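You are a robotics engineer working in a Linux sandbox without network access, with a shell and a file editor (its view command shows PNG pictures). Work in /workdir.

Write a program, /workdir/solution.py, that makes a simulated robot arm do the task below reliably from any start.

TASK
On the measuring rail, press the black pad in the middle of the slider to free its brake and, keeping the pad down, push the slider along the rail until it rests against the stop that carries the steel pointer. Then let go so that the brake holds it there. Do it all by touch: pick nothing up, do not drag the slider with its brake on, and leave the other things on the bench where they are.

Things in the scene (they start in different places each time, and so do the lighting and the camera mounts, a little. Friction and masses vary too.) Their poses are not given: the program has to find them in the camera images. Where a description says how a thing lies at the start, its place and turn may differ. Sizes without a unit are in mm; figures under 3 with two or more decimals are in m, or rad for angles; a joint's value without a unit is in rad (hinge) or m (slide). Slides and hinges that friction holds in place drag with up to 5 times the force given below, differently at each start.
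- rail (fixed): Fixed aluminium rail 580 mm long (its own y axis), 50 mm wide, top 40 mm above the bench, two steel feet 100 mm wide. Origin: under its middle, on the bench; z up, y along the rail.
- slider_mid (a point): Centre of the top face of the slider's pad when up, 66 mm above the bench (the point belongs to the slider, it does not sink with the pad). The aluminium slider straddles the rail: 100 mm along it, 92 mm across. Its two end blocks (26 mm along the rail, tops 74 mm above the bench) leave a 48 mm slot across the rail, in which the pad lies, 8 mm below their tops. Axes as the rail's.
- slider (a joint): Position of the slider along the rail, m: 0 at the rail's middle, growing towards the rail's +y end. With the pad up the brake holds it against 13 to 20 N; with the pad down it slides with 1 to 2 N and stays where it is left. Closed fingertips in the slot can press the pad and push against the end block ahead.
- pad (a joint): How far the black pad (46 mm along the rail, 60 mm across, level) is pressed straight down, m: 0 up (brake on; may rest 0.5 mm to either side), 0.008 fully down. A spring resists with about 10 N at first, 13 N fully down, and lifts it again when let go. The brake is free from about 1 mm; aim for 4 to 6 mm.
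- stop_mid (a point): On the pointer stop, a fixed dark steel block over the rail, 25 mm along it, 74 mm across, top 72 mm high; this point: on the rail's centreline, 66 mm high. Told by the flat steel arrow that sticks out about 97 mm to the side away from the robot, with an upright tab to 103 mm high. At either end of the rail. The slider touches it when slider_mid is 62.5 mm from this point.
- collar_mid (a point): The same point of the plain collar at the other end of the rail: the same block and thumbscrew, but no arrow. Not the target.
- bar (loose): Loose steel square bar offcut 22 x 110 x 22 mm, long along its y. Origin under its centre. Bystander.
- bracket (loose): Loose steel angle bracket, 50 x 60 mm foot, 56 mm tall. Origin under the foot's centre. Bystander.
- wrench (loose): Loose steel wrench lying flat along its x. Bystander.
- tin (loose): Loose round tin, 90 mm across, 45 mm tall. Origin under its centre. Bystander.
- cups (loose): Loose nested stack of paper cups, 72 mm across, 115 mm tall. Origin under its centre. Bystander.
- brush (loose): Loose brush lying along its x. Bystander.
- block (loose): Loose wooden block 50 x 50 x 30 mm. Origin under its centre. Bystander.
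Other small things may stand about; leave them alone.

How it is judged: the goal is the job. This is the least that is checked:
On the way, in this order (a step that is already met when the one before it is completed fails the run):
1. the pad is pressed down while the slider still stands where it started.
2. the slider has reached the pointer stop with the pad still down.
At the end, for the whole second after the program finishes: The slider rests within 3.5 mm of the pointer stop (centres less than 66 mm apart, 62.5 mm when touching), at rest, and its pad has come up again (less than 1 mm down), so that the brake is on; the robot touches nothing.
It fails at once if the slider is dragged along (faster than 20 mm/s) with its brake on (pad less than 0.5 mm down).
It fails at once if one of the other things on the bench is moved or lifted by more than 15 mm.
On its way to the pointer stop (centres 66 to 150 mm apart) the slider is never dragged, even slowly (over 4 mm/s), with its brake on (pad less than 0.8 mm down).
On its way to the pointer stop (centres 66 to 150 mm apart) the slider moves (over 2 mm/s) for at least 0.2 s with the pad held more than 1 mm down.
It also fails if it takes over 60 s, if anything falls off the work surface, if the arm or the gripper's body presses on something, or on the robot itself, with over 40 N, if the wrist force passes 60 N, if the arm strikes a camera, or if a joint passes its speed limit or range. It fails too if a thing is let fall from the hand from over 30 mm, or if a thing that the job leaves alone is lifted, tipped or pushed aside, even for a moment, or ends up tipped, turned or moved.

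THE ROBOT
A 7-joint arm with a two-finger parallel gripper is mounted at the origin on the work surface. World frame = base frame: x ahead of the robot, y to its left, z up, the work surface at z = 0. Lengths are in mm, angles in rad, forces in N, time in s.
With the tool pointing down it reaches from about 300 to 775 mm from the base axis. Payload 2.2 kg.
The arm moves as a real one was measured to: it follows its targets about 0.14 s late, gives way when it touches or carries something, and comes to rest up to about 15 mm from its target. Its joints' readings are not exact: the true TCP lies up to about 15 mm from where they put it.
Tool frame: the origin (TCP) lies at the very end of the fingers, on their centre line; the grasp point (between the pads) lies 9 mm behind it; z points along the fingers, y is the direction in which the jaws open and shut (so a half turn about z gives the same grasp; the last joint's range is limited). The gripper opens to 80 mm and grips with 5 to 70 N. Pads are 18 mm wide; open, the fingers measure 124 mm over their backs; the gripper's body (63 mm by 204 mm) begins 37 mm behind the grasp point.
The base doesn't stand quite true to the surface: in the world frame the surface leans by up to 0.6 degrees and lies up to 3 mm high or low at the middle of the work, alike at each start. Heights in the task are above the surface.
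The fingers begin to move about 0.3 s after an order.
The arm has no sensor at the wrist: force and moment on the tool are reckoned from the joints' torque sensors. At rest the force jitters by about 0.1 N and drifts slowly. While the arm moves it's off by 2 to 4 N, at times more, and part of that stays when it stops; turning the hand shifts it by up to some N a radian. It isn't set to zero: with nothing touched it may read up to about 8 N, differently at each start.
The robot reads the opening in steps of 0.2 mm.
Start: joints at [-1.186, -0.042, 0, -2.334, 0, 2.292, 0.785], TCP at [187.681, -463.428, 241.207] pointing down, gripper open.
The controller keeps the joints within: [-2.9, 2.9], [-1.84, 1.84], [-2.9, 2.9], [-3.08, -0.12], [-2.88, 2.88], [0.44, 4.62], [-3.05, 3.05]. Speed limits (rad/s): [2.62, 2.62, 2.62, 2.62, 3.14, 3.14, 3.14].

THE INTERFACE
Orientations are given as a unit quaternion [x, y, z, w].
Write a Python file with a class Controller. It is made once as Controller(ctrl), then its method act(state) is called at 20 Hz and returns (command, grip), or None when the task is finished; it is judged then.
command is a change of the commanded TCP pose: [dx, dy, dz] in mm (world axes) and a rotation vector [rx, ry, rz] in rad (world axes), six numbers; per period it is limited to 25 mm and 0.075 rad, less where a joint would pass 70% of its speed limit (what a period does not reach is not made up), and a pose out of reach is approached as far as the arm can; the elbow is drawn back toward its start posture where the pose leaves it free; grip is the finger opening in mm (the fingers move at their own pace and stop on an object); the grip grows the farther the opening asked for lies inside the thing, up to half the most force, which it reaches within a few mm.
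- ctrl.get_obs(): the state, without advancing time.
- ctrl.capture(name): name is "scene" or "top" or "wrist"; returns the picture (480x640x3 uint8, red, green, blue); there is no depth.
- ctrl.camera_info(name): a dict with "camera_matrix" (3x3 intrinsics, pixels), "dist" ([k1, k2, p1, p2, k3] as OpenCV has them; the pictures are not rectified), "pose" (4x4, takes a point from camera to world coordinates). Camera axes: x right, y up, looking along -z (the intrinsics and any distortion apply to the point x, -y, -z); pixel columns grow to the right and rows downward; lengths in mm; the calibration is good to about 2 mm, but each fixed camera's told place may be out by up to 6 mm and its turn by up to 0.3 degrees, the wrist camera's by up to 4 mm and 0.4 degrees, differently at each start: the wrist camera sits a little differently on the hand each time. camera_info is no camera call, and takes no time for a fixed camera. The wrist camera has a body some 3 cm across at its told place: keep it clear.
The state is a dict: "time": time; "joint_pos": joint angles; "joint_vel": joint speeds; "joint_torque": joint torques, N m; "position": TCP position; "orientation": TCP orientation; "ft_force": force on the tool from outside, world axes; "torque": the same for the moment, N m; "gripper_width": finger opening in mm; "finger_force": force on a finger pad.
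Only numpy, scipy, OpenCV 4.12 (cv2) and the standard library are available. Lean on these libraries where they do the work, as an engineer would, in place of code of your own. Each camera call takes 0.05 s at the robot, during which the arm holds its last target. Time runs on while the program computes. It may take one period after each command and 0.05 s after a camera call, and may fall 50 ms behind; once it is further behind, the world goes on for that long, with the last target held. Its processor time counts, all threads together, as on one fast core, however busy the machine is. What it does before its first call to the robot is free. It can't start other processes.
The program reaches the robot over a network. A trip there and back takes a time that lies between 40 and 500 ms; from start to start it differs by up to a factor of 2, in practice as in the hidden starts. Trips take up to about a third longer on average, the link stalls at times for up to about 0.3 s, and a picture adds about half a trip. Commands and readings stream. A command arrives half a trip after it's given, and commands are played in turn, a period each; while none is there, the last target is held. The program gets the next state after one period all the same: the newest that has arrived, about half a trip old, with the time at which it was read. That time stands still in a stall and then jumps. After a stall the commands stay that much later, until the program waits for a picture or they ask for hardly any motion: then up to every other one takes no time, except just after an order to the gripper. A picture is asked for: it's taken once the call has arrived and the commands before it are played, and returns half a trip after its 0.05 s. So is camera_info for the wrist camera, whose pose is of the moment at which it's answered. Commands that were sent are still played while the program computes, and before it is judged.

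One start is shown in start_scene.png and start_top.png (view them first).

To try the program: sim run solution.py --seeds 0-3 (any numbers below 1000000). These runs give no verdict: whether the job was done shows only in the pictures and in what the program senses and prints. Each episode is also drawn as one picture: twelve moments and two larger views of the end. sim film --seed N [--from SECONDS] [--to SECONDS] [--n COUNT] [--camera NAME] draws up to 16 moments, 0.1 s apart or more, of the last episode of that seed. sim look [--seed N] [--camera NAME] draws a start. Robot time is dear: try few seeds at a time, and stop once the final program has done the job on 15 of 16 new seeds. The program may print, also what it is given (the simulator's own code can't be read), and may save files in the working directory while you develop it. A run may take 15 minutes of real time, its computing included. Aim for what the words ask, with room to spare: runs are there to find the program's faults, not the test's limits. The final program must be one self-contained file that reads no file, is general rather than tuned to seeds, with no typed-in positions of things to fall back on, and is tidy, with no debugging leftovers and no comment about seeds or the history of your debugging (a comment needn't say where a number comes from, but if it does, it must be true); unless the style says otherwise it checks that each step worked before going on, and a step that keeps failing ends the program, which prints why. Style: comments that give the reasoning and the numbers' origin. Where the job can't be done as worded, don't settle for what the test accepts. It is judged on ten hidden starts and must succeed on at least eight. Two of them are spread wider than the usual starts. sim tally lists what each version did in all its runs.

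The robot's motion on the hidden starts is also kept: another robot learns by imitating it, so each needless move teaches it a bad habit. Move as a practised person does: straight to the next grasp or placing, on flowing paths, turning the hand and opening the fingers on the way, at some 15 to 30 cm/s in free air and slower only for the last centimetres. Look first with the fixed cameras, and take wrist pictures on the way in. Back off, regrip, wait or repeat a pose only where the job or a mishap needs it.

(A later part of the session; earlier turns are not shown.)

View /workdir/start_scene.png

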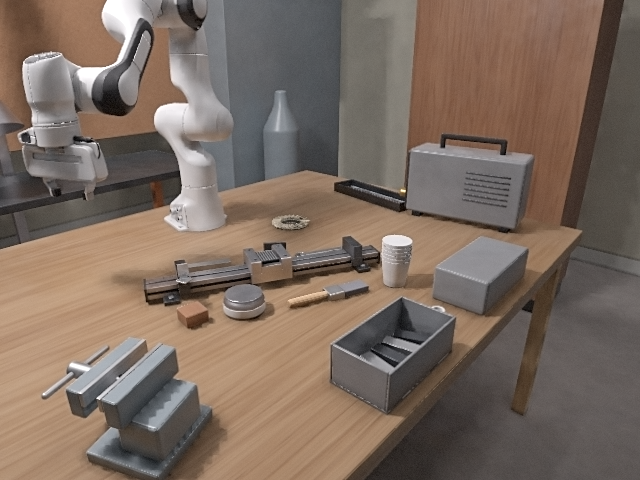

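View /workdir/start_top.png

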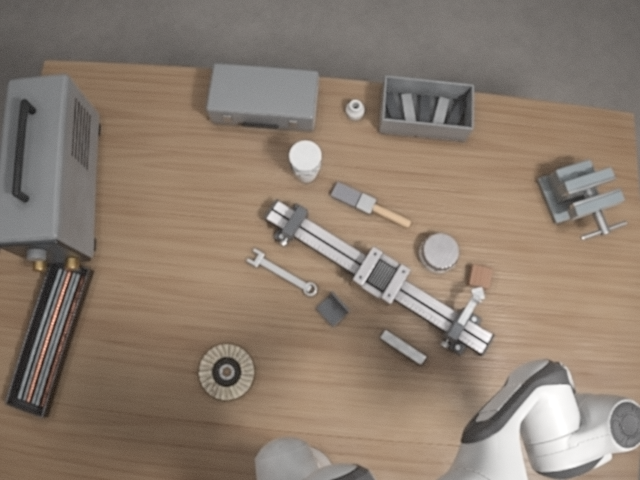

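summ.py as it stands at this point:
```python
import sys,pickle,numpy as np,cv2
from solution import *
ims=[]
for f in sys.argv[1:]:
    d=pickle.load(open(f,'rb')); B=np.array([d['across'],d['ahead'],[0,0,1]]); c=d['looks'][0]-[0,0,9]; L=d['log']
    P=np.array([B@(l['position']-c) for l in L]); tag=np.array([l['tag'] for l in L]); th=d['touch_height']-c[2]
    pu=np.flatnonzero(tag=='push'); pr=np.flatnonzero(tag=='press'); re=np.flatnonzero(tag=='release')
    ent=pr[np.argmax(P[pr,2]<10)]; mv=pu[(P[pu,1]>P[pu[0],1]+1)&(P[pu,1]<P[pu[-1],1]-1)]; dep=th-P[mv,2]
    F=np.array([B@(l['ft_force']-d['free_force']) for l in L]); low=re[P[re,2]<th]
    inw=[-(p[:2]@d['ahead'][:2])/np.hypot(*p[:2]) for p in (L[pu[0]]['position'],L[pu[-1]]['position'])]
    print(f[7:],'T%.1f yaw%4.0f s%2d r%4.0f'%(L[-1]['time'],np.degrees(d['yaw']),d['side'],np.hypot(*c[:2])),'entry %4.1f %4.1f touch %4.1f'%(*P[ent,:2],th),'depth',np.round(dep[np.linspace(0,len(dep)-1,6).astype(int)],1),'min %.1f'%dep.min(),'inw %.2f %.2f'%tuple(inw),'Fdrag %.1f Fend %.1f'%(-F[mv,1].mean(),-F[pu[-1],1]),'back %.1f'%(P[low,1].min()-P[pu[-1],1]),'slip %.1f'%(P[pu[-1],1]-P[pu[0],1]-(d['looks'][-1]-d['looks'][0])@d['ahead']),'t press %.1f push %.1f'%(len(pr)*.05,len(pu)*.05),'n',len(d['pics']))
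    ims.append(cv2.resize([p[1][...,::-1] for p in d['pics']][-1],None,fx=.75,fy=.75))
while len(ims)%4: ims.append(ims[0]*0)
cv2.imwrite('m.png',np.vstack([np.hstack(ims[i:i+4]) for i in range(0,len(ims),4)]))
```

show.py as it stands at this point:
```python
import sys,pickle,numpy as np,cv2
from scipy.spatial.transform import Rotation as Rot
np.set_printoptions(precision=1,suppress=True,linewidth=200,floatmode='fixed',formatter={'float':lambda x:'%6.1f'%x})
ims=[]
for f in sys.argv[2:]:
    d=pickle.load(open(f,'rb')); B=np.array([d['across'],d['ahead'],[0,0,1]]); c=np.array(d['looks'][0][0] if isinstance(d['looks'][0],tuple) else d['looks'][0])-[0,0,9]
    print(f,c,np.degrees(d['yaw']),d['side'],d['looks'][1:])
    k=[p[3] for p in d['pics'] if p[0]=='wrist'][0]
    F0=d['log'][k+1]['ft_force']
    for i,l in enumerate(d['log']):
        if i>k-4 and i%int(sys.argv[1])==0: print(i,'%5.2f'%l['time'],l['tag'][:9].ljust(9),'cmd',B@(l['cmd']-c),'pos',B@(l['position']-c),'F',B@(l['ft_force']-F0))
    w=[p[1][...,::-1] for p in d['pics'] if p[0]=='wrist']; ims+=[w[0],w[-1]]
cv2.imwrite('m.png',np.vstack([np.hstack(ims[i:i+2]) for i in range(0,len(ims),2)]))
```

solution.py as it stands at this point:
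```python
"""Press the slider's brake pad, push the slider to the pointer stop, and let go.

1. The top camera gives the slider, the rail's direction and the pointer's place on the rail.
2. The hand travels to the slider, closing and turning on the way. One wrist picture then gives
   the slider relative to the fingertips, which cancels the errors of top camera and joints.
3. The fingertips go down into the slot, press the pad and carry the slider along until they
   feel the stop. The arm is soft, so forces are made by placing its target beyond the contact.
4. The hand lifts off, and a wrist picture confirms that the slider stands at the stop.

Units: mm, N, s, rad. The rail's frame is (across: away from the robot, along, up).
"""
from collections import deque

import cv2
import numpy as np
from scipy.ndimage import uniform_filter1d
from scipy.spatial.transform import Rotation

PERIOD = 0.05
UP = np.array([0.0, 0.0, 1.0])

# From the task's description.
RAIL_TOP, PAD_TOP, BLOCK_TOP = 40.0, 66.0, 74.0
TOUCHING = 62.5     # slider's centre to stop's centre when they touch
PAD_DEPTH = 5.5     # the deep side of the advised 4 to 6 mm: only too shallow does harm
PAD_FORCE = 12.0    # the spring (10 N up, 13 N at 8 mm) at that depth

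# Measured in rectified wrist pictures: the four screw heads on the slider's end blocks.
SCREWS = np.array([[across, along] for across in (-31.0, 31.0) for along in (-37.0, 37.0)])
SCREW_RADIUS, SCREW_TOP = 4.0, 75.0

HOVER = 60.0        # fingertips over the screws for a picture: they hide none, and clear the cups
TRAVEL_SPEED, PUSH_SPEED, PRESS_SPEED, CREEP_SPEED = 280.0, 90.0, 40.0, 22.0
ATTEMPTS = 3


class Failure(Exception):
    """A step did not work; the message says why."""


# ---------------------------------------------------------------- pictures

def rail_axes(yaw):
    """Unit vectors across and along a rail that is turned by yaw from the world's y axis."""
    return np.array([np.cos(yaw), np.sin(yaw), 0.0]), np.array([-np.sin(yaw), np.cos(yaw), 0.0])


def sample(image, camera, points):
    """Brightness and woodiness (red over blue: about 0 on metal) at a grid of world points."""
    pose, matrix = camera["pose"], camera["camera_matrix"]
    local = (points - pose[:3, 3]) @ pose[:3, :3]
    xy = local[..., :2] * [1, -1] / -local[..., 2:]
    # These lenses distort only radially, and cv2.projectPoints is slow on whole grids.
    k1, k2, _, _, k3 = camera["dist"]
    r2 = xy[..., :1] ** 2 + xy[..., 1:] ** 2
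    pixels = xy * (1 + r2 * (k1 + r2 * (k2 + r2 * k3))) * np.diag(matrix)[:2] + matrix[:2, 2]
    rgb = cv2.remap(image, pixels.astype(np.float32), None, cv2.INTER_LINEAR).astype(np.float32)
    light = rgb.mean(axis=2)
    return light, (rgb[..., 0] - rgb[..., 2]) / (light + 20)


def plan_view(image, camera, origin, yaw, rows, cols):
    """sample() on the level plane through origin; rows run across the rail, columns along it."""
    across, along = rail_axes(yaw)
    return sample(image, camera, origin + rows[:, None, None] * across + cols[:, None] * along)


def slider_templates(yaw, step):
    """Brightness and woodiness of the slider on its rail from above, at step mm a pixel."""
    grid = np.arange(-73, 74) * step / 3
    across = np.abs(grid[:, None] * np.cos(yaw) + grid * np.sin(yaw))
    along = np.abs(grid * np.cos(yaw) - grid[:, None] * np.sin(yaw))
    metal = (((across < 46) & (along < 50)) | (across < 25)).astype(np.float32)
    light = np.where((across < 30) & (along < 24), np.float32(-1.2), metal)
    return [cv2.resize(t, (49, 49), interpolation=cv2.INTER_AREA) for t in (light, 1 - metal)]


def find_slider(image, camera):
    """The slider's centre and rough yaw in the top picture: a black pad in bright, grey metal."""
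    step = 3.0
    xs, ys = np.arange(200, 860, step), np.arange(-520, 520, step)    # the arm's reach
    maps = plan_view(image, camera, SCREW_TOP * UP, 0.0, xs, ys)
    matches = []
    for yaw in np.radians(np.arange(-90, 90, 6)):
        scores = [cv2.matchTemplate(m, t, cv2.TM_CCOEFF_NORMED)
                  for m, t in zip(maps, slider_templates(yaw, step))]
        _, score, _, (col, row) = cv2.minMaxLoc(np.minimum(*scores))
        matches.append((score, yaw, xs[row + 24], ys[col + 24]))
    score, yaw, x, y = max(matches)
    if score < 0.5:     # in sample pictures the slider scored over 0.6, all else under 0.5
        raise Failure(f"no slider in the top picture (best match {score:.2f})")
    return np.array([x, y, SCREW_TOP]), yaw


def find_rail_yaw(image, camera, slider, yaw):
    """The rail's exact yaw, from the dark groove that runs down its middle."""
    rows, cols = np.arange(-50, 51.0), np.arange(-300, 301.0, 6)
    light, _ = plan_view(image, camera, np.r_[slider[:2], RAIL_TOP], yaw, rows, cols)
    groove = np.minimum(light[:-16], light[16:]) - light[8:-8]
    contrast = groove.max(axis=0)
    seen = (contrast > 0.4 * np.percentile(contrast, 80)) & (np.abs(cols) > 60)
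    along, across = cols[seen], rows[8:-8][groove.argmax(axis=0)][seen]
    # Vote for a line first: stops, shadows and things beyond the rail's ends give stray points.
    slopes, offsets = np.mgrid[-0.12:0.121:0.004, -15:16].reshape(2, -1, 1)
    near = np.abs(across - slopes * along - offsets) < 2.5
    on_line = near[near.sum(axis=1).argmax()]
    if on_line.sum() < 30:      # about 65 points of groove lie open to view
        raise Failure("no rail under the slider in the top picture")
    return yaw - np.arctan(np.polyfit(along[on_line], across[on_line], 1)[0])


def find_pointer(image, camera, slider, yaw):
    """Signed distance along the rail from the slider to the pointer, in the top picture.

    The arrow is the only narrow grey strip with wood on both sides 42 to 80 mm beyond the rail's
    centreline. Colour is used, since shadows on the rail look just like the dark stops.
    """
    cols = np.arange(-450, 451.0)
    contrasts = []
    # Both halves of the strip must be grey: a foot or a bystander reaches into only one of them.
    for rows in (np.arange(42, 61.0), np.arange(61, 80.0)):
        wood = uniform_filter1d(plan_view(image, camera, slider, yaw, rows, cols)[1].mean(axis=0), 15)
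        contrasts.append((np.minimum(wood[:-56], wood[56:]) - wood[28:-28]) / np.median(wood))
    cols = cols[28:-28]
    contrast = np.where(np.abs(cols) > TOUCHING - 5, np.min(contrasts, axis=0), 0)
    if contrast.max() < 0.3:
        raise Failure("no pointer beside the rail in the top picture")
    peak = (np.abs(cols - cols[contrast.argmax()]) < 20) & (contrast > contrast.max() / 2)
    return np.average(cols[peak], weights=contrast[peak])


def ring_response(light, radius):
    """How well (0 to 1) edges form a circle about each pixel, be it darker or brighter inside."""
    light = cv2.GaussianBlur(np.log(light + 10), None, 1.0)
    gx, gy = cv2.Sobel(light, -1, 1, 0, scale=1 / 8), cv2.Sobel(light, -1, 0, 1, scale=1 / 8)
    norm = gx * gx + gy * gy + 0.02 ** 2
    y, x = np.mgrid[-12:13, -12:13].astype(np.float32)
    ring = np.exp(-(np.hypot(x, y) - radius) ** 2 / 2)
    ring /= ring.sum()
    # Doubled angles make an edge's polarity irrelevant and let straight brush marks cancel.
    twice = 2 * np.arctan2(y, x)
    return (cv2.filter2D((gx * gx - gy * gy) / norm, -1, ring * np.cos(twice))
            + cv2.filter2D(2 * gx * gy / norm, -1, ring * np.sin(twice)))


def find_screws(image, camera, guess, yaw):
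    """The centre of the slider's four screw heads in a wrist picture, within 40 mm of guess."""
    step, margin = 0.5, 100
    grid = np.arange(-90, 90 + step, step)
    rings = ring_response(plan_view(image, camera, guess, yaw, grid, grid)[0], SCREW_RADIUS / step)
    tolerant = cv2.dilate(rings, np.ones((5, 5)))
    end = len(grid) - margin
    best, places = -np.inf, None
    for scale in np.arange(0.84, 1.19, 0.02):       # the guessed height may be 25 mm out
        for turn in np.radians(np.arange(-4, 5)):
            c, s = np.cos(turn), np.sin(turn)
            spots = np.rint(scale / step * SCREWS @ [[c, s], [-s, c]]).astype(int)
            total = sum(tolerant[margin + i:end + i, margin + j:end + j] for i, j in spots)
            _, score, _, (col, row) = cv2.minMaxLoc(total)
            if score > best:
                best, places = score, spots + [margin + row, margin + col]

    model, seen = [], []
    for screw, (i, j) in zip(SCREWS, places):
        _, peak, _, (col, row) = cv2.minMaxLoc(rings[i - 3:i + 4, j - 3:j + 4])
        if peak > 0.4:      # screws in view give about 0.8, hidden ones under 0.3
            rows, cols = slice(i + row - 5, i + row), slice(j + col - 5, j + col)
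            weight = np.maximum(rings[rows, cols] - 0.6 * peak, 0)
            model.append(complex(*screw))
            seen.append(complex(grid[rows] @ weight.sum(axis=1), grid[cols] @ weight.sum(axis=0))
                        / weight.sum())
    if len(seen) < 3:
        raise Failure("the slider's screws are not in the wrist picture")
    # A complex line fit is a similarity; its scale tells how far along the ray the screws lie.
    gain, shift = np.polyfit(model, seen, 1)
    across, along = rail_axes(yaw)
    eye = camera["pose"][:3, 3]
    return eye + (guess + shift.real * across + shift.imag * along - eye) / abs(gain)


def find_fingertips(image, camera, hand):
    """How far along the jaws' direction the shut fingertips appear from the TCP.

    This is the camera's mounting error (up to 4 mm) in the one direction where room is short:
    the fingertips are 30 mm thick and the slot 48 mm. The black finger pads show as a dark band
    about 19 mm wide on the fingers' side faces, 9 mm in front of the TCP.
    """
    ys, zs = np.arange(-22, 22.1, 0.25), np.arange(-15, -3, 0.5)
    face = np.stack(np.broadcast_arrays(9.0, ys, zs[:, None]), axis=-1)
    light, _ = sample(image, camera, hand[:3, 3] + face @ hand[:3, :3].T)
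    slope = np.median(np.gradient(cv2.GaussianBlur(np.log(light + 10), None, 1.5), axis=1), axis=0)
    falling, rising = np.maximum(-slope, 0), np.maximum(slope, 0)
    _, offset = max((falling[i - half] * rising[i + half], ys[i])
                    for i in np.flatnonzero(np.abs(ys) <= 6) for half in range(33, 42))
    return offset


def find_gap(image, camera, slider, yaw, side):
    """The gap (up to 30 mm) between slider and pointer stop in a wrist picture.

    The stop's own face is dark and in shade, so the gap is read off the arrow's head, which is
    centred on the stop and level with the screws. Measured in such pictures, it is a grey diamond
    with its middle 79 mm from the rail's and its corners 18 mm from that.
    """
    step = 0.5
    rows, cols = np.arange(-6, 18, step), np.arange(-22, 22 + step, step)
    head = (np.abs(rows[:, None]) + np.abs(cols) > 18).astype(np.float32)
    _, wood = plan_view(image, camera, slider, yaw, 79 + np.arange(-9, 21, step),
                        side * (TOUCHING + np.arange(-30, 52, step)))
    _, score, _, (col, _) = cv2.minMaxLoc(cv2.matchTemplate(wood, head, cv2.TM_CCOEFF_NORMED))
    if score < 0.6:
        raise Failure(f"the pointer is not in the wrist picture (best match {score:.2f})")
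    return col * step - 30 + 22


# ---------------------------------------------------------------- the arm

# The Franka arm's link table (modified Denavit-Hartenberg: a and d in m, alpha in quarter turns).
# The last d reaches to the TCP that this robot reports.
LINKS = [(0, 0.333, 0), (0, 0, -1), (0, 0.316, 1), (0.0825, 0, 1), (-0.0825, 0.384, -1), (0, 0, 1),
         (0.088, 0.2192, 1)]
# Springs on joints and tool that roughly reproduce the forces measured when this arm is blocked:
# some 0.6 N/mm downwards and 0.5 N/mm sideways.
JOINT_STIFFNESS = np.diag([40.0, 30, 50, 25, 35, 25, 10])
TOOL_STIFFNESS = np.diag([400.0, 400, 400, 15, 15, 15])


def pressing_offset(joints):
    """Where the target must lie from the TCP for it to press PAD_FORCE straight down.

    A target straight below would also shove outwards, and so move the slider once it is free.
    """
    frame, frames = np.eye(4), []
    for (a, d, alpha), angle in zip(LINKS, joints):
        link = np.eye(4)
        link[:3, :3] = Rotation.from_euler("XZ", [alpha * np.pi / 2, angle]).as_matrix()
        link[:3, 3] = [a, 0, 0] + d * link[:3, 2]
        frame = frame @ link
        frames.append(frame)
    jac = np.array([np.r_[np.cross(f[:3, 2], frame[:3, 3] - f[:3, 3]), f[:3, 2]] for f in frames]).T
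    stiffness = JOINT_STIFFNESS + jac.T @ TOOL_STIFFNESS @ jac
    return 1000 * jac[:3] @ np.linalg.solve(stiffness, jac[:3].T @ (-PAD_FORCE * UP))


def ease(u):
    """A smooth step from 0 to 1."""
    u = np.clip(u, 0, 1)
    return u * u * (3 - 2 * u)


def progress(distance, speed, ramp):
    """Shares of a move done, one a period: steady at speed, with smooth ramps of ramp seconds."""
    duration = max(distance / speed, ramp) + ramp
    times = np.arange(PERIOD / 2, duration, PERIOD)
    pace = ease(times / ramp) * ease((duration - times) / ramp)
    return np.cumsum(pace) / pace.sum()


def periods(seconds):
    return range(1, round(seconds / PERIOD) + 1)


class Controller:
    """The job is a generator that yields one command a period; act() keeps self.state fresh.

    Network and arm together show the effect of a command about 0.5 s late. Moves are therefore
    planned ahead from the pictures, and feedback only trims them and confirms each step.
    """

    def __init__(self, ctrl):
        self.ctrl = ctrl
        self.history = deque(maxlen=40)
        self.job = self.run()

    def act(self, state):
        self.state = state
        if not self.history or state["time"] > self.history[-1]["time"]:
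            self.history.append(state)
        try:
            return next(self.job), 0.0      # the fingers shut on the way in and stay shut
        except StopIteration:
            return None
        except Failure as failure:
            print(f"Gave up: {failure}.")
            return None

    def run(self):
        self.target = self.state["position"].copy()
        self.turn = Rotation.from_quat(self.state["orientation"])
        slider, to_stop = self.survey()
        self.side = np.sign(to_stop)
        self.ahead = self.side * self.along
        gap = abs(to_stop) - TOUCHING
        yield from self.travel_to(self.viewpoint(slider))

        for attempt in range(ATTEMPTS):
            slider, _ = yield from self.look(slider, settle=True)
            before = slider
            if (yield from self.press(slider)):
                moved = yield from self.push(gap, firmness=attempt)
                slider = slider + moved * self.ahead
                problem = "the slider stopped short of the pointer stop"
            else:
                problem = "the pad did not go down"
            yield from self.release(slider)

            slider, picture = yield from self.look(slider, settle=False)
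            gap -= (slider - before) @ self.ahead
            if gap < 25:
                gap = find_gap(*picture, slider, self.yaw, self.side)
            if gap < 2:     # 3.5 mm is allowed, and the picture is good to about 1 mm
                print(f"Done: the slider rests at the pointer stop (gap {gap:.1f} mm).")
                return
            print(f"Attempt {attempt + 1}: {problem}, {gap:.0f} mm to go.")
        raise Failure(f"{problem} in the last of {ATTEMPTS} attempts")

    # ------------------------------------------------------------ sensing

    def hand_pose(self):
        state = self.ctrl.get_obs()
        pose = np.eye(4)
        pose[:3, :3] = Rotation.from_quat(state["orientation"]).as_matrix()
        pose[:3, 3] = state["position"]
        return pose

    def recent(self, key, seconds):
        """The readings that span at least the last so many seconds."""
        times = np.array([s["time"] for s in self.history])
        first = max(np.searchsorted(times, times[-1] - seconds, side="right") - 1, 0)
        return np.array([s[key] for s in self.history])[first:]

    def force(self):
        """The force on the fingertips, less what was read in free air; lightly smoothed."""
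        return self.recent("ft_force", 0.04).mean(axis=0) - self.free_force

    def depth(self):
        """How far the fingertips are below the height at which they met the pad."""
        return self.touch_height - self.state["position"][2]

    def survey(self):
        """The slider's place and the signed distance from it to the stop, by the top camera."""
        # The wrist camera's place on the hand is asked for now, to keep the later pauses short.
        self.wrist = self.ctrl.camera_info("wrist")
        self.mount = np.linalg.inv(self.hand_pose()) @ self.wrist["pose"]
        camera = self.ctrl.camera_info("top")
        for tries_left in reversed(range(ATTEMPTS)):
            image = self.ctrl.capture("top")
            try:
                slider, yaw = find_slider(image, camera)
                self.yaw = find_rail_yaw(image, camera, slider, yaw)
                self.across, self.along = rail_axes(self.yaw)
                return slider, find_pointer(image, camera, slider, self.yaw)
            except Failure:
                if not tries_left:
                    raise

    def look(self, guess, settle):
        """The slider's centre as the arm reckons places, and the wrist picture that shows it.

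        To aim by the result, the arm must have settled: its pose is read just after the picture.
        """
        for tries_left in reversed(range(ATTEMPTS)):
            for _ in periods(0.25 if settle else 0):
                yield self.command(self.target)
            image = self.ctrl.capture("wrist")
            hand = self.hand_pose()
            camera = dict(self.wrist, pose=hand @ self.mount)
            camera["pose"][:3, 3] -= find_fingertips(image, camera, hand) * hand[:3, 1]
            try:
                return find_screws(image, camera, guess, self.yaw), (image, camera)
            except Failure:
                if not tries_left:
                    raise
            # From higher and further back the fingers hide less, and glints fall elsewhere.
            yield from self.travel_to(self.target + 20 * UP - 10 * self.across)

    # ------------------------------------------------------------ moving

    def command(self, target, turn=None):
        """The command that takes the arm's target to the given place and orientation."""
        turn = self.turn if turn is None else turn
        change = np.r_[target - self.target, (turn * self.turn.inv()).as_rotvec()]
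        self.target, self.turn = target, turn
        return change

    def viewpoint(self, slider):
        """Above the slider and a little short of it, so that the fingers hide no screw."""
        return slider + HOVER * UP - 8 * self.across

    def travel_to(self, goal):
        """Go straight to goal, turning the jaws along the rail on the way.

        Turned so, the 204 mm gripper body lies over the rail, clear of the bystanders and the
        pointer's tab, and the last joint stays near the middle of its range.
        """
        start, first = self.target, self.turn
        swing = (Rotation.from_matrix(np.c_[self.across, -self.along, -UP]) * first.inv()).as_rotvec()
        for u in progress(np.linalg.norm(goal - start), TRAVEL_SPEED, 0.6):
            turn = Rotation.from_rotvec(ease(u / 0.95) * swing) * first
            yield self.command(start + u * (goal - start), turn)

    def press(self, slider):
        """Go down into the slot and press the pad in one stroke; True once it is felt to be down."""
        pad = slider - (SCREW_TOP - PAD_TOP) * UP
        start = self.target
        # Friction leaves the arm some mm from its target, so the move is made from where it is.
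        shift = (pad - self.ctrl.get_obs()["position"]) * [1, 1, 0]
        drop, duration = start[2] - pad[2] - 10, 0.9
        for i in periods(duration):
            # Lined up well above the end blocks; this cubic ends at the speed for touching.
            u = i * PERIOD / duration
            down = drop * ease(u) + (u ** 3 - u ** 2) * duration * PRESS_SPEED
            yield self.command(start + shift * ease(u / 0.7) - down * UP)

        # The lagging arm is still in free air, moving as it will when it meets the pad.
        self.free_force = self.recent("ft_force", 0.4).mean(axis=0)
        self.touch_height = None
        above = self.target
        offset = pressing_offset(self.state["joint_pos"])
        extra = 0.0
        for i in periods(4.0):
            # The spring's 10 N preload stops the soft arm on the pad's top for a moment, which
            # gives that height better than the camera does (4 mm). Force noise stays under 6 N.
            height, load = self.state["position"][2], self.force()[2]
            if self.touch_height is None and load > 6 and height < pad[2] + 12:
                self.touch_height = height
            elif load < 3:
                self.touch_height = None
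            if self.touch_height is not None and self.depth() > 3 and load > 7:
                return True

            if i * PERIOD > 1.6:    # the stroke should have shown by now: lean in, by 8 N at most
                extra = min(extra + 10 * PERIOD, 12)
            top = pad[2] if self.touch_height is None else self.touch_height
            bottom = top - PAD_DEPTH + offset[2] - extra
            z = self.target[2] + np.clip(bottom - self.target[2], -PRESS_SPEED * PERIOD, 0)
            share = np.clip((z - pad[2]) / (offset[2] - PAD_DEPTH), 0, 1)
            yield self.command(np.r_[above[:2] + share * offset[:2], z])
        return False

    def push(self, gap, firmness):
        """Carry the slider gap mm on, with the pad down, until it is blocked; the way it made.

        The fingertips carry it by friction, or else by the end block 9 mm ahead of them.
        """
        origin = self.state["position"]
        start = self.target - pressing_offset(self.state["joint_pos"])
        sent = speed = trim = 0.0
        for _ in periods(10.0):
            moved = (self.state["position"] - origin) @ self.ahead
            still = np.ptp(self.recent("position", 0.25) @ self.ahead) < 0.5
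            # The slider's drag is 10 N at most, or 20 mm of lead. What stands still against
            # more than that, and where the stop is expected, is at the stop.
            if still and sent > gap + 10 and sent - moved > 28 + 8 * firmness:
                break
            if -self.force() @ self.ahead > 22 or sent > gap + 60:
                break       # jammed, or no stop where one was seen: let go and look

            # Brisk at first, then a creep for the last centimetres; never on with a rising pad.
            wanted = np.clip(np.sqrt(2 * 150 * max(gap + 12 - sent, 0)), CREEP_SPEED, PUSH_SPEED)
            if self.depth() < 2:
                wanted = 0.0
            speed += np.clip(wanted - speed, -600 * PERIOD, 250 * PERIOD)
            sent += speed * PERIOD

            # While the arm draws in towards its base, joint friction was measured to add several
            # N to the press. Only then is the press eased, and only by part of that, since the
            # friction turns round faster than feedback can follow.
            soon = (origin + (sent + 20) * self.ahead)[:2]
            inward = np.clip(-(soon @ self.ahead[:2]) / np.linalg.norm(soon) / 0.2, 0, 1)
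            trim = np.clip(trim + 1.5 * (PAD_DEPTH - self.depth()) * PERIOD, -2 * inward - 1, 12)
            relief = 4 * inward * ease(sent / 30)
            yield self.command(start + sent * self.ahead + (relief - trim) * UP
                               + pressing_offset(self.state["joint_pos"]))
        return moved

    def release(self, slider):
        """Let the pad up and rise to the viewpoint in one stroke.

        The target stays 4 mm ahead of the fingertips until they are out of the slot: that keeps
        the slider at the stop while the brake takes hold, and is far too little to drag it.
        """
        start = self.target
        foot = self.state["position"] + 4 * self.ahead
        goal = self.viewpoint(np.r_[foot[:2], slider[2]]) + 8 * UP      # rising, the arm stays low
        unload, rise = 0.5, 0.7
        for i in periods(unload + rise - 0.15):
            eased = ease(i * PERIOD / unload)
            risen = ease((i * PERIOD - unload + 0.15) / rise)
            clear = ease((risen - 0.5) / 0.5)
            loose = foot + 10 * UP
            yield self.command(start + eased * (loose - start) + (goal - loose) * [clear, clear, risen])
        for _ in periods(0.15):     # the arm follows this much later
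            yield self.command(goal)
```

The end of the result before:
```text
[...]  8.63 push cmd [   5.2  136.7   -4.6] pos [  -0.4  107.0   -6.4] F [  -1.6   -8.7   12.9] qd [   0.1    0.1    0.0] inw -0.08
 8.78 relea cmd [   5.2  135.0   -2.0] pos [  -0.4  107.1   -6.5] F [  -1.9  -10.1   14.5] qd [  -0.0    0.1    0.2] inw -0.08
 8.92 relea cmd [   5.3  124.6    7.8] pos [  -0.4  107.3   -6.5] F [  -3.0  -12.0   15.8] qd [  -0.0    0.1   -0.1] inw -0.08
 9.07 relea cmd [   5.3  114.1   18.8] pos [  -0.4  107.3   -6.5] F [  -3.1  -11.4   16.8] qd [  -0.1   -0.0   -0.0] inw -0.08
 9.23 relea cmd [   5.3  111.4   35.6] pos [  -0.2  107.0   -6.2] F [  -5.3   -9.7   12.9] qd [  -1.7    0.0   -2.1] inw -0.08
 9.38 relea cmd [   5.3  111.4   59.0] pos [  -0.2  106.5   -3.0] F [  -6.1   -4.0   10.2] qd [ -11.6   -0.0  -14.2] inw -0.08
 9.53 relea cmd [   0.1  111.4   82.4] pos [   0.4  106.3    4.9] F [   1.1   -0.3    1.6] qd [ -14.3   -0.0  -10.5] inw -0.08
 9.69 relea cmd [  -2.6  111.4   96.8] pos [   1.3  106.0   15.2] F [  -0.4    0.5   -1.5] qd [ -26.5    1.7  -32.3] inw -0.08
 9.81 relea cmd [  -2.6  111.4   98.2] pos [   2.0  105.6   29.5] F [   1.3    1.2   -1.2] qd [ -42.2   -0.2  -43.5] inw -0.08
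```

```bash
cd /workdir; python3 - <<'E'
s=open('solution.py').read()
a=s.index('            # While the arm draws in'); b=s.index('        return moved')
s=s[:a]+'''            # Joint friction was measured to add some 8 N (12 mm of target) to the press while the
            # arm draws in towards its base, and to take 2 mm of depth as it starts to reach out.
            # It turns round faster than feedback can follow, so it is offset ahead of time.
            # Feedback may deepen the press freely but ease it only a little: too deep is harmless.
            soon = (origin + (sent + 20) * self.ahead)[:2]
            outward = soon @ self.ahead[:2] / np.linalg.norm(soon)
            relief = np.interp(outward, [-0.15, 0, 0.1], [9, 0, -2]) * ease(sent / 30)
            trim = np.clip(trim + 1.5 * (PAD_DEPTH - self.depth()) * PERIOD, -1.5, 12)
            yield self.command(start + sent * self.ahead + (relief - trim) * UP
                               + pressing_offset(self.state["joint_pos"]))
'''+s[b:]
s=s.replace("PAD_DEPTH = 5.5     # the deep side of the advised 4 to 6 mm: only too shallow does harm","PAD_DEPTH = 5.0     # the middle of the advised 4 to 6 mm")
open('solution.py','w').write(s)
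E
mv data/r_* old/; cat solution.py dev.py > run_dev.py; sim run run_dev.py --seeds 4-9 | grep -v drawn; python3 summ.py data/r_*
```

```text
seed 4: ran (11.78 s)
  peaks (forces smoothed over 0.04 s; joint_speed as a share of its limit): {'wrist_N': 21.83, 'joint_speed': 0.19}
  printed:
    Done: the slider rests at the pointer stop (gap 0.0 mm).
    /workdir/data/r_511468.pkl
seed 5: ran (11.19 s, 0.07 s of it while the program computed)
  peaks (forces smoothed over 0.04 s; joint_speed as a share of its limit): {'wrist_N': 17.39, 'joint_speed': 0.19}
  printed:
    Done: the slider rests at the pointer stop (gap 0.5 mm).
    /workdir/data/r_411470.pkl
seed 6: ran (11.62 s)
  peaks (forces smoothed over 0.04 s; joint_speed as a share of its limit): {'wrist_N': 23.33, 'joint_speed': 0.24}
  printed:
    Done: the slider rests at the pointer stop (gap 0.5 mm).
    /workdir/data/r_311473.pkl
seed 7: ran (11.87 s, 0.06 s of it while the program computed)
  peaks (forces smoothed over 0.04 s; joint_speed as a share of its limit): {'wrist_N': 20.58, 'joint_speed': 0.21}
  printed:
    Done: the slider rests at the pointer stop (gap 0.0 mm).
    /workdir/data/r_611472.pkl
seed 8: ran (12.38 s)
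  peaks (forces smoothed over 0.04 s; joint_speed as a share of its limit): {'wrist_N': 17.76, 'joint_speed': 0.2}
  printed:
    Done: the slider rests at the pointer stop (gap 0.0 mm).
    /workdir/data/r_811701.pkl
seed 9: ran (11.31 s)
  peaks (forces smoothed over 0.04 s; joint_speed as a share of its limit): {'wrist_N': 17.43, 'joint_speed': 0.19}
  printed:
    Done: the slider rests at the pointer stop (gap 1.0 mm).
    /workdir/data/r_711704.pkl
6 run
311473.pkl T9.8 yaw  21 s 1 r 443 entry -1.3 -0.2 touch -3.8 depth [5.6 6.7 7.1 6.9 6.6 6.4] min 5.6 inw 0.16 -0.08 Fdrag 7.7 Fend 9.1 back -0.6 slip -0.3 t press 2.1 push 2.5 n 3
411470.pkl T9.4 yaw   2 s 1 r 505 entry -1.7  0.2 touch  1.6 depth [6.4 6.2 5.5 4.  3.9 4.5] min 3.8 inw -0.03 -0.21 Fdrag 3.2 Fend 8.0 back -0.3 slip -0.4 t press 2.0 push 2.4 n 3
511468.pkl T10.0 yaw -22 s-1 r 511 entry -2.1  0.3 touch  2.7 depth [7.  6.7 6.5 6.7 8.6 8.7] min 6.4 inw 0.41 0.09 Fdrag 3.2 Fend 6.8 back -0.1 slip 0.6 t press 2.1 push 3.2 n 3
611472.pkl T10.2 yaw   5 s-1 r 570 entry -4.2  0.4 touch -1.0 depth [6.9 7.9 8.1 8.3 8.1 7.5] min 6.9 inw 0.12 -0.12 Fdrag 2.4 Fend 7.2 back -0.2 slip 1.9 t press 2.1 push 2.9 n 3
711704.pkl T9.7 yaw   1 s 1 r 589 entry -4.3 -0.3 touch -0.8 depth [7.  6.8 5.5 4.2 4.8 5.4] min 4.2 inw -0.01 -0.24 Fdrag 3.8 Fend 10.3 back -0.3 slip -0.7 t press 2.0 push 2.8 n 3
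811701.pkl T10.6 yaw   7 s 1 r 542 entry -3.8  0.2 touch -1.2 depth [6.7 5.8 3.9 4.6 4.9 4.9] min 3.8 inw -0.06 -0.34 Fdrag 3.0 Fend 8.4 back -0.2 slip -0.0 t press 2.1 push 3.1 n 3
```

```bash
cd /workdir; python3 - <<'E'
s=open('solution.py').read()
def R(a,b):
    global s
    assert s.count(a)==1,a
    s=s.replace(a,b)
R("RAIL_TOP, PAD_TOP, BLOCK_TOP = 40.0, 66.0, 74.0","RAIL_TOP, PAD_TOP = 40.0, 66.0")
R("""HOVER = 60.0        # fingertips over the screws for a picture: they hide none, and clear the cups
""","""HOVER = 60.0        # fingertips over the screws for a picture; also 20 mm over the tallest bystander
# mm/s: brisk in free air, slow where contact is about to be made.
""")
R('''    """Brightness and woodiness of the slider on its rail from above, at step mm a pixel."""
''','''    """Brightness and woodiness of the slider on its rail from above: 49 x 49 pixels of step mm."""
''')
R("# in sample pictures the slider scored over 0.6, all else under 0.5","# in sample pictures the slider scored over 0.6, all else 0.5 at most")
R("    if contrast.max() < 0.3:\n","    if contrast.max() < 0.3:    # in sample pictures the arrow gave 0.5 or more\n")
R('''"""The centre of the slider's four screw heads in a wrist picture, within 40 mm of guess."""''','''"""Centre and yaw of the slider's four screw heads in a wrist picture, within 40 mm of guess."""''')
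R("    return eye + (guess + shift.real * across + shift.imag * along - eye) / abs(gain)\n","    apparent = guess + shift.real * across + shift.imag * along\n    return eye + (apparent - eye) / abs(gain), yaw + np.angle(gain)\n")
R("    step, margin = 0.5, 100\n","    step, margin = 0.5, 100     # mm a pixel; pixels that the largest pattern needs round its centre\n")
R("""    _, wood = plan_view(image, camera, slider, yaw, 79 + np.arange(-9, 21, step),
                        side * (TOUCHING + np.arange(-30, 52, step)))""","""    beyond = np.arange(-30, 52, step)
    _, wood = plan_view(image, camera, slider, yaw, 79 + np.arange(-9, 21, step),
                        side * (TOUCHING + beyond))""")
R("    return col * step - 30 + 22\n","    return beyond[col + len(cols) // 2]\n")
R("slider, _ = yield from self.look(slider, settle=True)","slider, _, _ = yield from self.look(slider, settle=True)")
R("slider, picture = yield from","slider, yaw, picture = yield from")
R("""            if gap < 25:
                gap = find_gap(*picture, slider, self.yaw, self.side)""","""            if gap < 25:    # near enough for the pointer to be in the picture too
                gap = find_gap(*picture, slider, yaw, self.side)""")
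R("The slider's centre as the arm reckons places, and the wrist picture that shows it.","The slider's centre and yaw as the arm reckons them, and the wrist picture used.")
R("return find_screws(image, camera, guess, self.yaw), (image, camera)","return *find_screws(image, camera, guess, self.yaw), (image, camera)")
R("""camera does (4 mm). Force noise stays under 6 N.
""","""camera does (4 mm). 6 N lies between that preload
            # and the force reading's error (4 N). A contact well above the pad is an end block.
""")
R("height < pad[2] + 12","height < pad[2] + 5.5")
R("        sent = speed = trim = 0.0\n","        sent = speed = trim = 0.0\n        depths = []\n")
R("            # The slider's drag is 10 N at most, or 20 mm of lead. What stands still against\n            # more than that, and where the stop is expected, is at the stop.\n","            depths.append(self.depth())\n            # The slider's drag is 10 N at most, or 20 mm of lead. If it stands still against\n            # more than that, and the target is past the stop as seen, it is at the stop.\n")
R("        return moved\n",'        print(f"Pushed {moved:.0f} mm with the pad {min(depths):.1f} to {max(depths):.1f} mm down.")\n        return moved\n')
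R("""Carry the slider gap mm on, with the pad down, until it is blocked; the way it made.

        The fingertips carry it by friction, or else by the end block 9 mm ahead of them.
""","""Carry the slider on, pad down, until it is blocked about gap mm ahead; returns how far.

        The fingertips carry it by friction, or else by the end block 9 mm ahead of them. Each
        step of firmness asks for 4 N more before a standstill is believed.
""")
R("""        unload, rise = 0.5, 0.7
        for i in periods(unload + rise - 0.15):
            eased = ease(i * PERIOD / unload)
            risen = ease((i * PERIOD - unload + 0.15) / rise)
            clear = ease((risen - 0.5) / 0.5)
            loose = foot + 10 * UP
            yield self.command(start + eased * (loose - start) + (goal - loose) * [clear, clear, risen])
""","""        loose = foot + 10 * UP      # just over the pad's top when it is up
        unload, rise, overlap = 0.5, 0.7, 0.15
        for i in periods(unload + rise - overlap):
            eased = ease(i * PERIOD / unload)
            risen = ease((i * PERIOD - unload + overlap) / rise)
            aside = ease(2 * risen - 1)
            yield self.command(start + eased * (loose - start) + (goal - loose) * [aside, aside, risen])
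""")
R("# rising, the arm stays low","# friction keeps it that low")
open('solution.py','w').write(s)
E
cat > inj1.py <<'E'

_B2=Controller
class Controller(_B2):
    n=0
    def press(s,slider):
        s.n+=1
        return (yield from _B2.press(s,slider+(s.ahead*18 if s.n==1 else 0)))
E
cat > inj2.py <<'E'

_B2=Controller
class Controller(_B2):
    def push(s,gap,firmness):
        return (yield from _B2.push(s,gap-(58 if firmness==0 else 0),firmness))
E
mv data/r_* old/; cat solution.py dev.py inj1.py > run_i1.py; cat solution.py dev.py inj2.py > run_i2.py; sim run run_i1.py --seeds 10; sim run run_i2.py --seeds 11; python3 show.py 5 data/r_*
```

```text
seed 10: ran (18.91 s)
  peaks (forces smoothed over 0.04 s; joint_speed as a share of its limit): {'wrist_N': 40.86, 'joint_speed': 0.2}
  printed:
    Attempt 1: the pad did not go down, 137 mm to go.
    Pushed 140 mm with the pad 3.7 to 7.2 mm down.
    Done: the slider rests at the pointer stop (gap 0.0 mm).
    /workdir/data/r_314827.pkl
seed 10 drawn, picture: /workdir/pics/film_17_10.png
1 run
seed 11: ran (19.03 s, 0.07 s of it while the program computed)
  peaks (forces smoothed over 0.04 s; joint_speed as a share of its limit): {'wrist_N': 23.91, 'joint_speed': 0.18}
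  printed:
    Pushed 168 mm with the pad 3.3 to 7.7 mm down.
    Attempt 1: the slider stopped short of the pointer stop, 12 mm to go.
    Pushed 22 mm with the pad 4.1 to 6.4 mm down.
    Done: the slider rests at the pointer stop (gap 0.0 mm).
    /workdir/data/r_415546.pkl
seed 11 drawn, picture: /workdir/pics/film_18_11.png
1 run
data/r_314827.pkl [ 526.0   72.5   69.1] -23.34332883570824 -1.0 [array([ 524.3,   73.4,   79.3]), array([ 525.8,   73.3,   78.8]), array([ 468.7,  -54.0,   81.5])]
60  3.33 look/look cmd [ -21.0   -2.5   65.9] pos [ -31.4   10.7   70.6] F [  -1.8   -2.5   -0.1]
65  3.93 press/pre cmd [ -17.6    0.0   62.6] pos [ -24.1    0.2   63.8] F [   0.6   -0.6    0.0]
70  4.18 press/pre cmd [  -4.3    9.7   46.5] pos [ -23.3    1.5   63.5] F [  -0.3    0.1   -0.6]
75  4.42 press/pre cmd [   3.0   15.1   25.8] pos [ -16.6   10.0   57.6] F [  -0.7    1.3   -1.5]
80  4.68 press/pre cmd [   3.0   15.1   10.0] pos [  -5.3   19.2   37.1] F [  -1.1    1.1   -1.6]
85  4.93 press/pre cmd [   3.0   15.1    0.0] pos [  -3.6   19.1   15.4] F [  -0.4   -0.3   -2.1]
90  5.18 press/pre cmd [   1.0   16.1  -10.0] pos [  -3.5   17.7    9.6] F [  -6.5    4.8   13.2]
95  5.43 press/pre cmd [  -1.0   17.1  -20.0] pos [  -3.6   17.7    9.4] F [  -9.3    3.3   20.0]
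100  5.68 press/pre cmd [  -1.9   17.6  -24.4] pos [  -3.6   17.7    9.2] F [ -13.6    5.7   27.2]
105  5.93 press/pre cmd [  -1.9   17.6  -24.4] pos [  -3.6   17.7    9.1] F [ -13.5    4.8   29.0]
110  6.18 press/pre cmd [  -1.9   17.6  -24.4] pos [  -3.7   17.7    9.1] F [ -12.9    5.1   28.9]
115  6.42 press/pre cmd [  -1.9   17.6  -25.9] pos [  -3.7   17.7    9.1] F [ -13.9    4.2   28.8]
120  6.68 press/pre cmd [  -1.9   17.6  -28.4] pos [  -3.7   17.7    9.1] F [ -13.3    4.6   29.9]
125  6.92 press/pre cmd [  -1.9   17.6  -30.9] pos [  -3.7   17.6    9.1] F [ -13.7    4.8   31.4]
130  7.17 press/pre cmd [  -1.9   17.6  -33.4] pos [  -3.7   17.6    9.0] F [ -14.1    5.5   32.7]
135  7.42 press/pre cmd [  -1.9   17.6  -35.9] pos [  -3.7   17.6    9.0] F [ -14.7    5.9   35.1]
140  7.68 press/pre cmd [  -1.9   17.6  -36.4] pos [  -3.7   17.6    9.0] F [ -15.4    6.3   36.6]
145  7.93 press/pre cmd [  -1.9   17.6  -36.4] pos [  -3.7   17.6    9.0] F [ -15.7    6.5   37.4]
150  8.18 press/pre cmd [  -1.9   17.6  -36.4] pos [  -3.7   17.6    9.0] F [ -15.8    6.2   37.8]
155  8.43 press/pre cmd [  -1.9   17.6  -36.4] pos [  -3.7   17.6    9.0] F [ -15.5    6.2   38.1]
160  8.68 press/pre cmd [  -1.9   17.6  -36.4] pos [  -3.7   17.6    9.0] F [ -15.7    6.4   38.3]
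165  8.93 release   cmd [  -2.8   19.6   -8.7] pos [  -3.7   17.6    9.0] F [ -15.9    6.9   38.2]
170  9.18 release   cmd [  -3.7   21.6   25.9] pos [  -3.7   17.6    9.2] F [ -12.7    6.0   29.2]
175  9.43 release   cmd [  -4.6   21.6   54.2] pos [  -3.6   17.6    9.9] F [  -4.2    0.4    1.6]
180  9.68 release   cmd [ -11.7   21.6   76.2] pos [  -1.2   21.1   16.7] F [  -1.0   -0.2   -1.3]
185  9.93 look/look cmd [ -11.7   21.6   77.0] pos [   0.1   21.6   46.3] F [  -1.0    0.4   -1.0]
190 10.56 press/pre cmd [ -11.6   21.2   76.5] pos [  -5.8   21.0   71.0] F [  -1.8   -0.4   -2.3]
195 11.07 press/pre cmd [  -9.2   11.6   62.5] pos [  -5.8   20.9   71.0] F [  -1.9   -0.4   -1.7]
200 11.32 press/pre cmd [  -6.6    1.0   38.2] pos [  -8.4   17.9   69.3] F [  -0.4    0.2   -0.8]
205 11.57 press/pre cmd [  -6.4    0.1   16.1] pos [ -12.5    9.9   51.0] F [   0.1   -0.7   -0.8]
210 11.82 press/pre cmd [  -6.4    0.1    4.7] pos [ -12.5    6.2   24.2] F [  -1.1    0.3   -1.0]
215 12.07 press/pre cmd [  -7.5    0.7   -5.3] pos [ -11.1    6.3    7.7] F [  -0.3   -0.5   -0.1]
220 12.32 press/pre cmd [  -9.3    1.8  -15.3] pos [ -10.6    5.9    1.9] F [  -4.5    4.9    8.7]
225 12.57 press/pre cmd [ -10.7    2.6  -23.0] pos [ -10.7    5.9    1.7] F [  -4.1    4.4    9.6]
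230 12.81 push      cmd [ -10.7    4.5  -23.0] pos [ -10.7    5.9   -2.6] F [  -3.1    3.0   11.7]
235 12.96 push      cmd [ -10.7   20.2  -16.9] pos [ -10.7    5.8   -4.7] F [  -4.2    3.1   13.0]
240 13.32 push      cmd [ -10.7   42.7  -12.9] pos [ -10.7    6.1   -5.0] F [  -5.8   -0.3   12.3]
245 13.57 push      cmd [ -10.8   65.1  -12.3] pos [ -10.7   10.5   -5.0] F [  -6.7   -4.3   12.9]
250 13.82 push      cmd [ -10.9   87.5  -12.1] pos [ -10.7   32.0   -4.1] F [  -5.9   -2.3   12.9]
255 14.07 push      cmd [ -11.0  109.8  -11.7] pos [ -10.7   56.9   -4.2] F [  -7.3   -2.9   11.0]
260 14.32 push      cmd [ -11.1  131.8  -11.4] pos [ -10.7   79.6   -4.4] F [  -8.9   -4.8   11.0]
265 14.57 push      cmd [ -11.3  146.5  -11.2] pos [ -10.8  101.6   -4.5] F [  -6.8   -3.2   12.0]
270 14.82 push      cmd [ -11.4  152.7  -10.9] pos [ -10.8  124.1   -4.5] F [  -6.5   -3.6   10.1]
275 15.07 push      cmd [ -11.4  158.0  -10.8] pos [ -10.9  137.0   -4.1] F [  -6.1   -3.4    9.8]
280 15.31 push      cmd [ -11.4  163.5  -10.7] pos [ -10.9  141.8   -3.9] F [  -6.3   -3.5   11.5]
285 15.57 push      cmd [ -11.5  168.9  -10.7] pos [ -10.9  145.6   -3.8] F [  -6.5   -5.5   10.6]
290 15.82 push      cmd [ -11.5  174.4  -10.7] pos [ -10.8  145.8   -3.4] F [  -5.9   -7.6    9.9]
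295 16.07 release   cmd [ -11.4  174.9   -8.9] pos [ -10.8  146.1   -3.2] F [  -6.9  -10.3   10.5]
300 16.32 release   cmd [ -10.9  156.0    3.0] pos [  -9.8  148.2   -2.9] F [  -6.3  -12.1    9.5]
305 16.57 release   cmd [ -10.8  150.0   27.5] pos [  -9.6  148.0   -2.0] F [  -6.7   -5.3    8.6]
310 16.82 release   cmd [ -16.0  150.0   63.6] pos [  -9.3  148.4    3.2] F [  -0.5   -0.2   -0.1]
315 17.07 release   cmd [ -18.8  150.0   77.7] pos [  -8.7  148.1   20.4] F [  -1.7    1.0   -1.0]
data/r_415546.pkl [ 481.3  -45.8   69.5] 1.690872828331309 1.0 [array([ 475.1,  129.6,   80.6]), array([ 477.6,  130.1,   79.4]), array([ 474.8,  140.8,   80.6])]
55  3.59 press     cmd [ -20.2    5.8   64.0] pos [ -27.7    6.6   65.3] F [   0.0    0.0    0.0]
60  3.84 press     cmd [  -5.9    2.4   50.2] pos [ -27.6    6.9   65.4] F [   0.1    0.1   -0.5]
65  4.09 press     cmd [   5.4   -0.3   29.7] pos [ -22.0    4.6   63.0] F [  -1.8    0.2    1.6]
70  4.33 press     cmd [   5.6   -0.3   12.3] pos [  -9.0    1.4   47.8] F [  -1.5   -0.7   -0.1]
75  4.59 press     cmd [   5.6   -0.3    2.0] pos [  -1.8   -0.1   22.8] F [  -0.8   -1.7    0.9]
80  4.84 press     cmd [   3.7    0.0   -8.0] pos [  -1.1    0.3    7.4] F [  -0.2    0.8    0.8]
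85  5.09 press     cmd [   1.3    0.5  -18.0] pos [  -0.8    0.3    0.3] F [  -6.8    0.7   10.3]
90  5.34 press     cmd [   0.0    0.7  -23.1] pos [  -0.8    0.4   -0.0] F [  -6.8    0.1   10.7]
95  5.59 push/push cmd [   0.0    2.6  -23.2] pos [  -0.9    0.4   -3.9] F [  -5.7   -0.4   12.0]
100  5.84 push/push cmd [   0.0   18.2  -21.3] pos [  -0.9    0.5   -5.7] F [  -4.1   -1.0   13.1]
105  6.09 push/push cmd [   0.0   40.7  -22.6] pos [  -0.8    1.0   -5.9] F [  -5.2   -5.5   13.6]
110  6.33 push/push cmd [   0.0   63.0  -23.0] pos [  -0.6   13.1   -6.6] F [  -5.4   -6.2   13.6]
115  6.59 push/push cmd [  -0.0   85.2  -23.4] pos [  -0.2   40.3   -7.3] F [  -9.5   -4.2   20.0]
120  6.83 push/push cmd [  -0.0  107.5  -23.5] pos [   0.0   62.4   -7.2] F [  -7.6   -2.9   17.4]
125  7.09 push/push cmd [  -0.0  127.3  -23.6] pos [   0.1   85.4   -6.9] F [  -4.3   -4.9   13.8]
130  7.33 push/push cmd [  -0.0  137.5  -23.6] pos [   0.1  106.7   -6.3] F [  -2.0   -4.9   14.0]
135  7.58 push/push cmd [  -0.0  142.8  -23.7] pos [   0.3  123.5   -5.2] F [  -2.7   -5.3   12.4]
140  7.84 push/push cmd [  -0.0  148.2  -23.7] pos [   0.4  130.2   -4.7] F [  -1.1   -4.9   10.9]
145  8.10 push/push cmd [   0.0  153.7  -23.8] pos [   0.4  134.4   -4.4] F [  -1.2   -4.5   13.4]
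150  8.34 push/push cmd [   0.0  159.1  -24.1] pos [   0.5  139.6   -3.9] F [  -2.3   -5.6   12.1]
155  8.59 push/push cmd [   0.0  164.5  -24.5] pos [   0.5  145.1   -3.6] F [  -3.3   -3.5   11.4]
160  8.85 push/push cmd [   0.0  170.0  -24.9] pos [   0.5  150.7   -3.9] F [  -2.6   -4.5   12.8]
165  9.07 push/push cmd [   0.1  175.4  -25.2] pos [   0.6  155.7   -4.2] F [  -2.9   -5.9   12.6]
170  9.35 push/push cmd [   0.1  180.8  -25.4] pos [   0.6  161.8   -4.4] F [  -2.2   -4.1   13.6]
175  9.59 push/push cmd [   0.1  186.3  -25.5] pos [   0.7  167.1   -4.6] F [  -2.9   -4.3   13.1]
180  9.82 release   cmd [   0.4  179.2  -10.1] pos [   0.7  172.2   -4.7] F [  -2.8   -2.9   13.1]
185 10.09 release   cmd [   0.7  172.2   13.8] pos [   0.9  175.5   -4.5] F [  -6.8   -1.5   14.2]
190 10.33 release   cmd [  -0.2  172.2   48.8] pos [   1.0  175.1    2.3] F [  -1.8    3.2    2.5]
195 10.58 release   cmd [  -7.3  172.2   76.0] pos [   1.8  172.1   15.1] F [  -1.3   -1.8   -0.8]
200 10.84 look/look cmd [  -7.3  172.2   77.0] pos [   3.5  170.9   50.6] F [  -1.4   -0.4    0.2]
205 11.44 press     cmd [  -7.2  172.3   76.5] pos [  -1.8  169.8   71.7] F [   0.4   -0.8   -0.6]
210 12.03 press     cmd [  -5.8  174.9   62.5] pos [  -1.9  170.1   71.7] F [   0.7   -0.9    0.2]
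215 12.28 press     cmd [  -4.1  177.9   38.3] pos [  -3.9  170.6   70.3] F [   0.0   -0.9   -0.2]
220 12.52 press     cmd [  -4.0  178.1   16.3] pos [  -5.8  173.2   58.4] F [  -1.7    0.4   -1.1]
225 12.78 press     cmd [  -4.0  178.1    4.9] pos [  -6.8  175.3   30.7] F [  -0.7   -1.1    1.7]
230 13.03 press     cmd [  -5.3  177.8   -5.1] pos [  -8.6  174.7   10.3] F [  -0.4   -0.1    0.5]
235 13.28 press     cmd [  -7.5  177.3  -15.1] pos [  -9.1  174.7    2.1] F [  -5.4    0.6    9.3]
240 13.52 press     cmd [  -9.1  176.9  -22.3] pos [  -9.0  174.8    1.9] F [  -7.0   -1.4   10.5]
245 13.78 press     cmd [  -9.1  176.9  -22.3] pos [  -9.1  174.8    0.1] F [  -5.4   -1.0   10.0]
250 14.03 push/push cmd [  -9.1  183.2  -22.4] pos [  -9.1  174.8   -4.5] F [  -4.8   -0.7   12.6]
255 14.28 push/push cmd [  -9.1  196.9  -23.1] pos [  -9.2  174.9   -4.6] F [  -4.2   -2.3   13.5]
260 14.51 push/push cmd [  -9.1  203.0  -23.1] pos [  -9.3  178.7   -4.2] F [  -2.1   -5.4   13.0]
265 14.78 push/push cmd [  -9.1  208.4  -23.2] pos [  -9.1  187.0   -3.1] F [  -1.4   -6.4   14.7]
270 15.03 push/push cmd [  -9.1  213.9  -23.1] pos [  -9.1  187.3   -3.7] F [  -2.5   -8.7   14.1]
275 15.28 push/push cmd [  -9.1  219.4  -22.9] pos [  -9.1  187.5   -4.2] F [  -2.6  -11.0   14.7]
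280 15.53 push/push cmd [  -9.1  224.8  -22.9] pos [  -8.5  190.6   -4.0] F [  -2.9  -11.1   13.2]
285 15.78 push/push cmd [  -9.1  230.3  -23.0] pos [  -7.4  196.3   -3.7] F [  -0.8  -13.8   13.0]
290 16.02 push/push cmd [  -9.1  235.8  -23.0] pos [  -7.4  196.6   -3.8] F [  -4.6  -16.6   17.4]
295 16.27 release   cmd [  -8.2  218.2   -8.4] pos [  -7.4  196.7   -3.7] F [  -3.7  -18.7   16.0]
300 16.52 release   cmd [  -7.4  200.6   14.7] pos [  -7.4  196.5   -3.6] F [  -3.2  -13.7   12.4]
305 16.77 release   cmd [  -8.3  200.6   49.7] pos [  -7.1  196.2    2.2] F [  -5.2   -4.1    9.4]
310 17.02 release   cmd [ -15.3  200.6   76.8] pos [  -5.1  196.9   17.1] F [  -1.0   -1.2   -0.2]
315 17.27           cmd [ -15.4  200.6   77.9] pos [  -4.2  197.9   51.6] F [  -1.8   -0.0    1.0]
```

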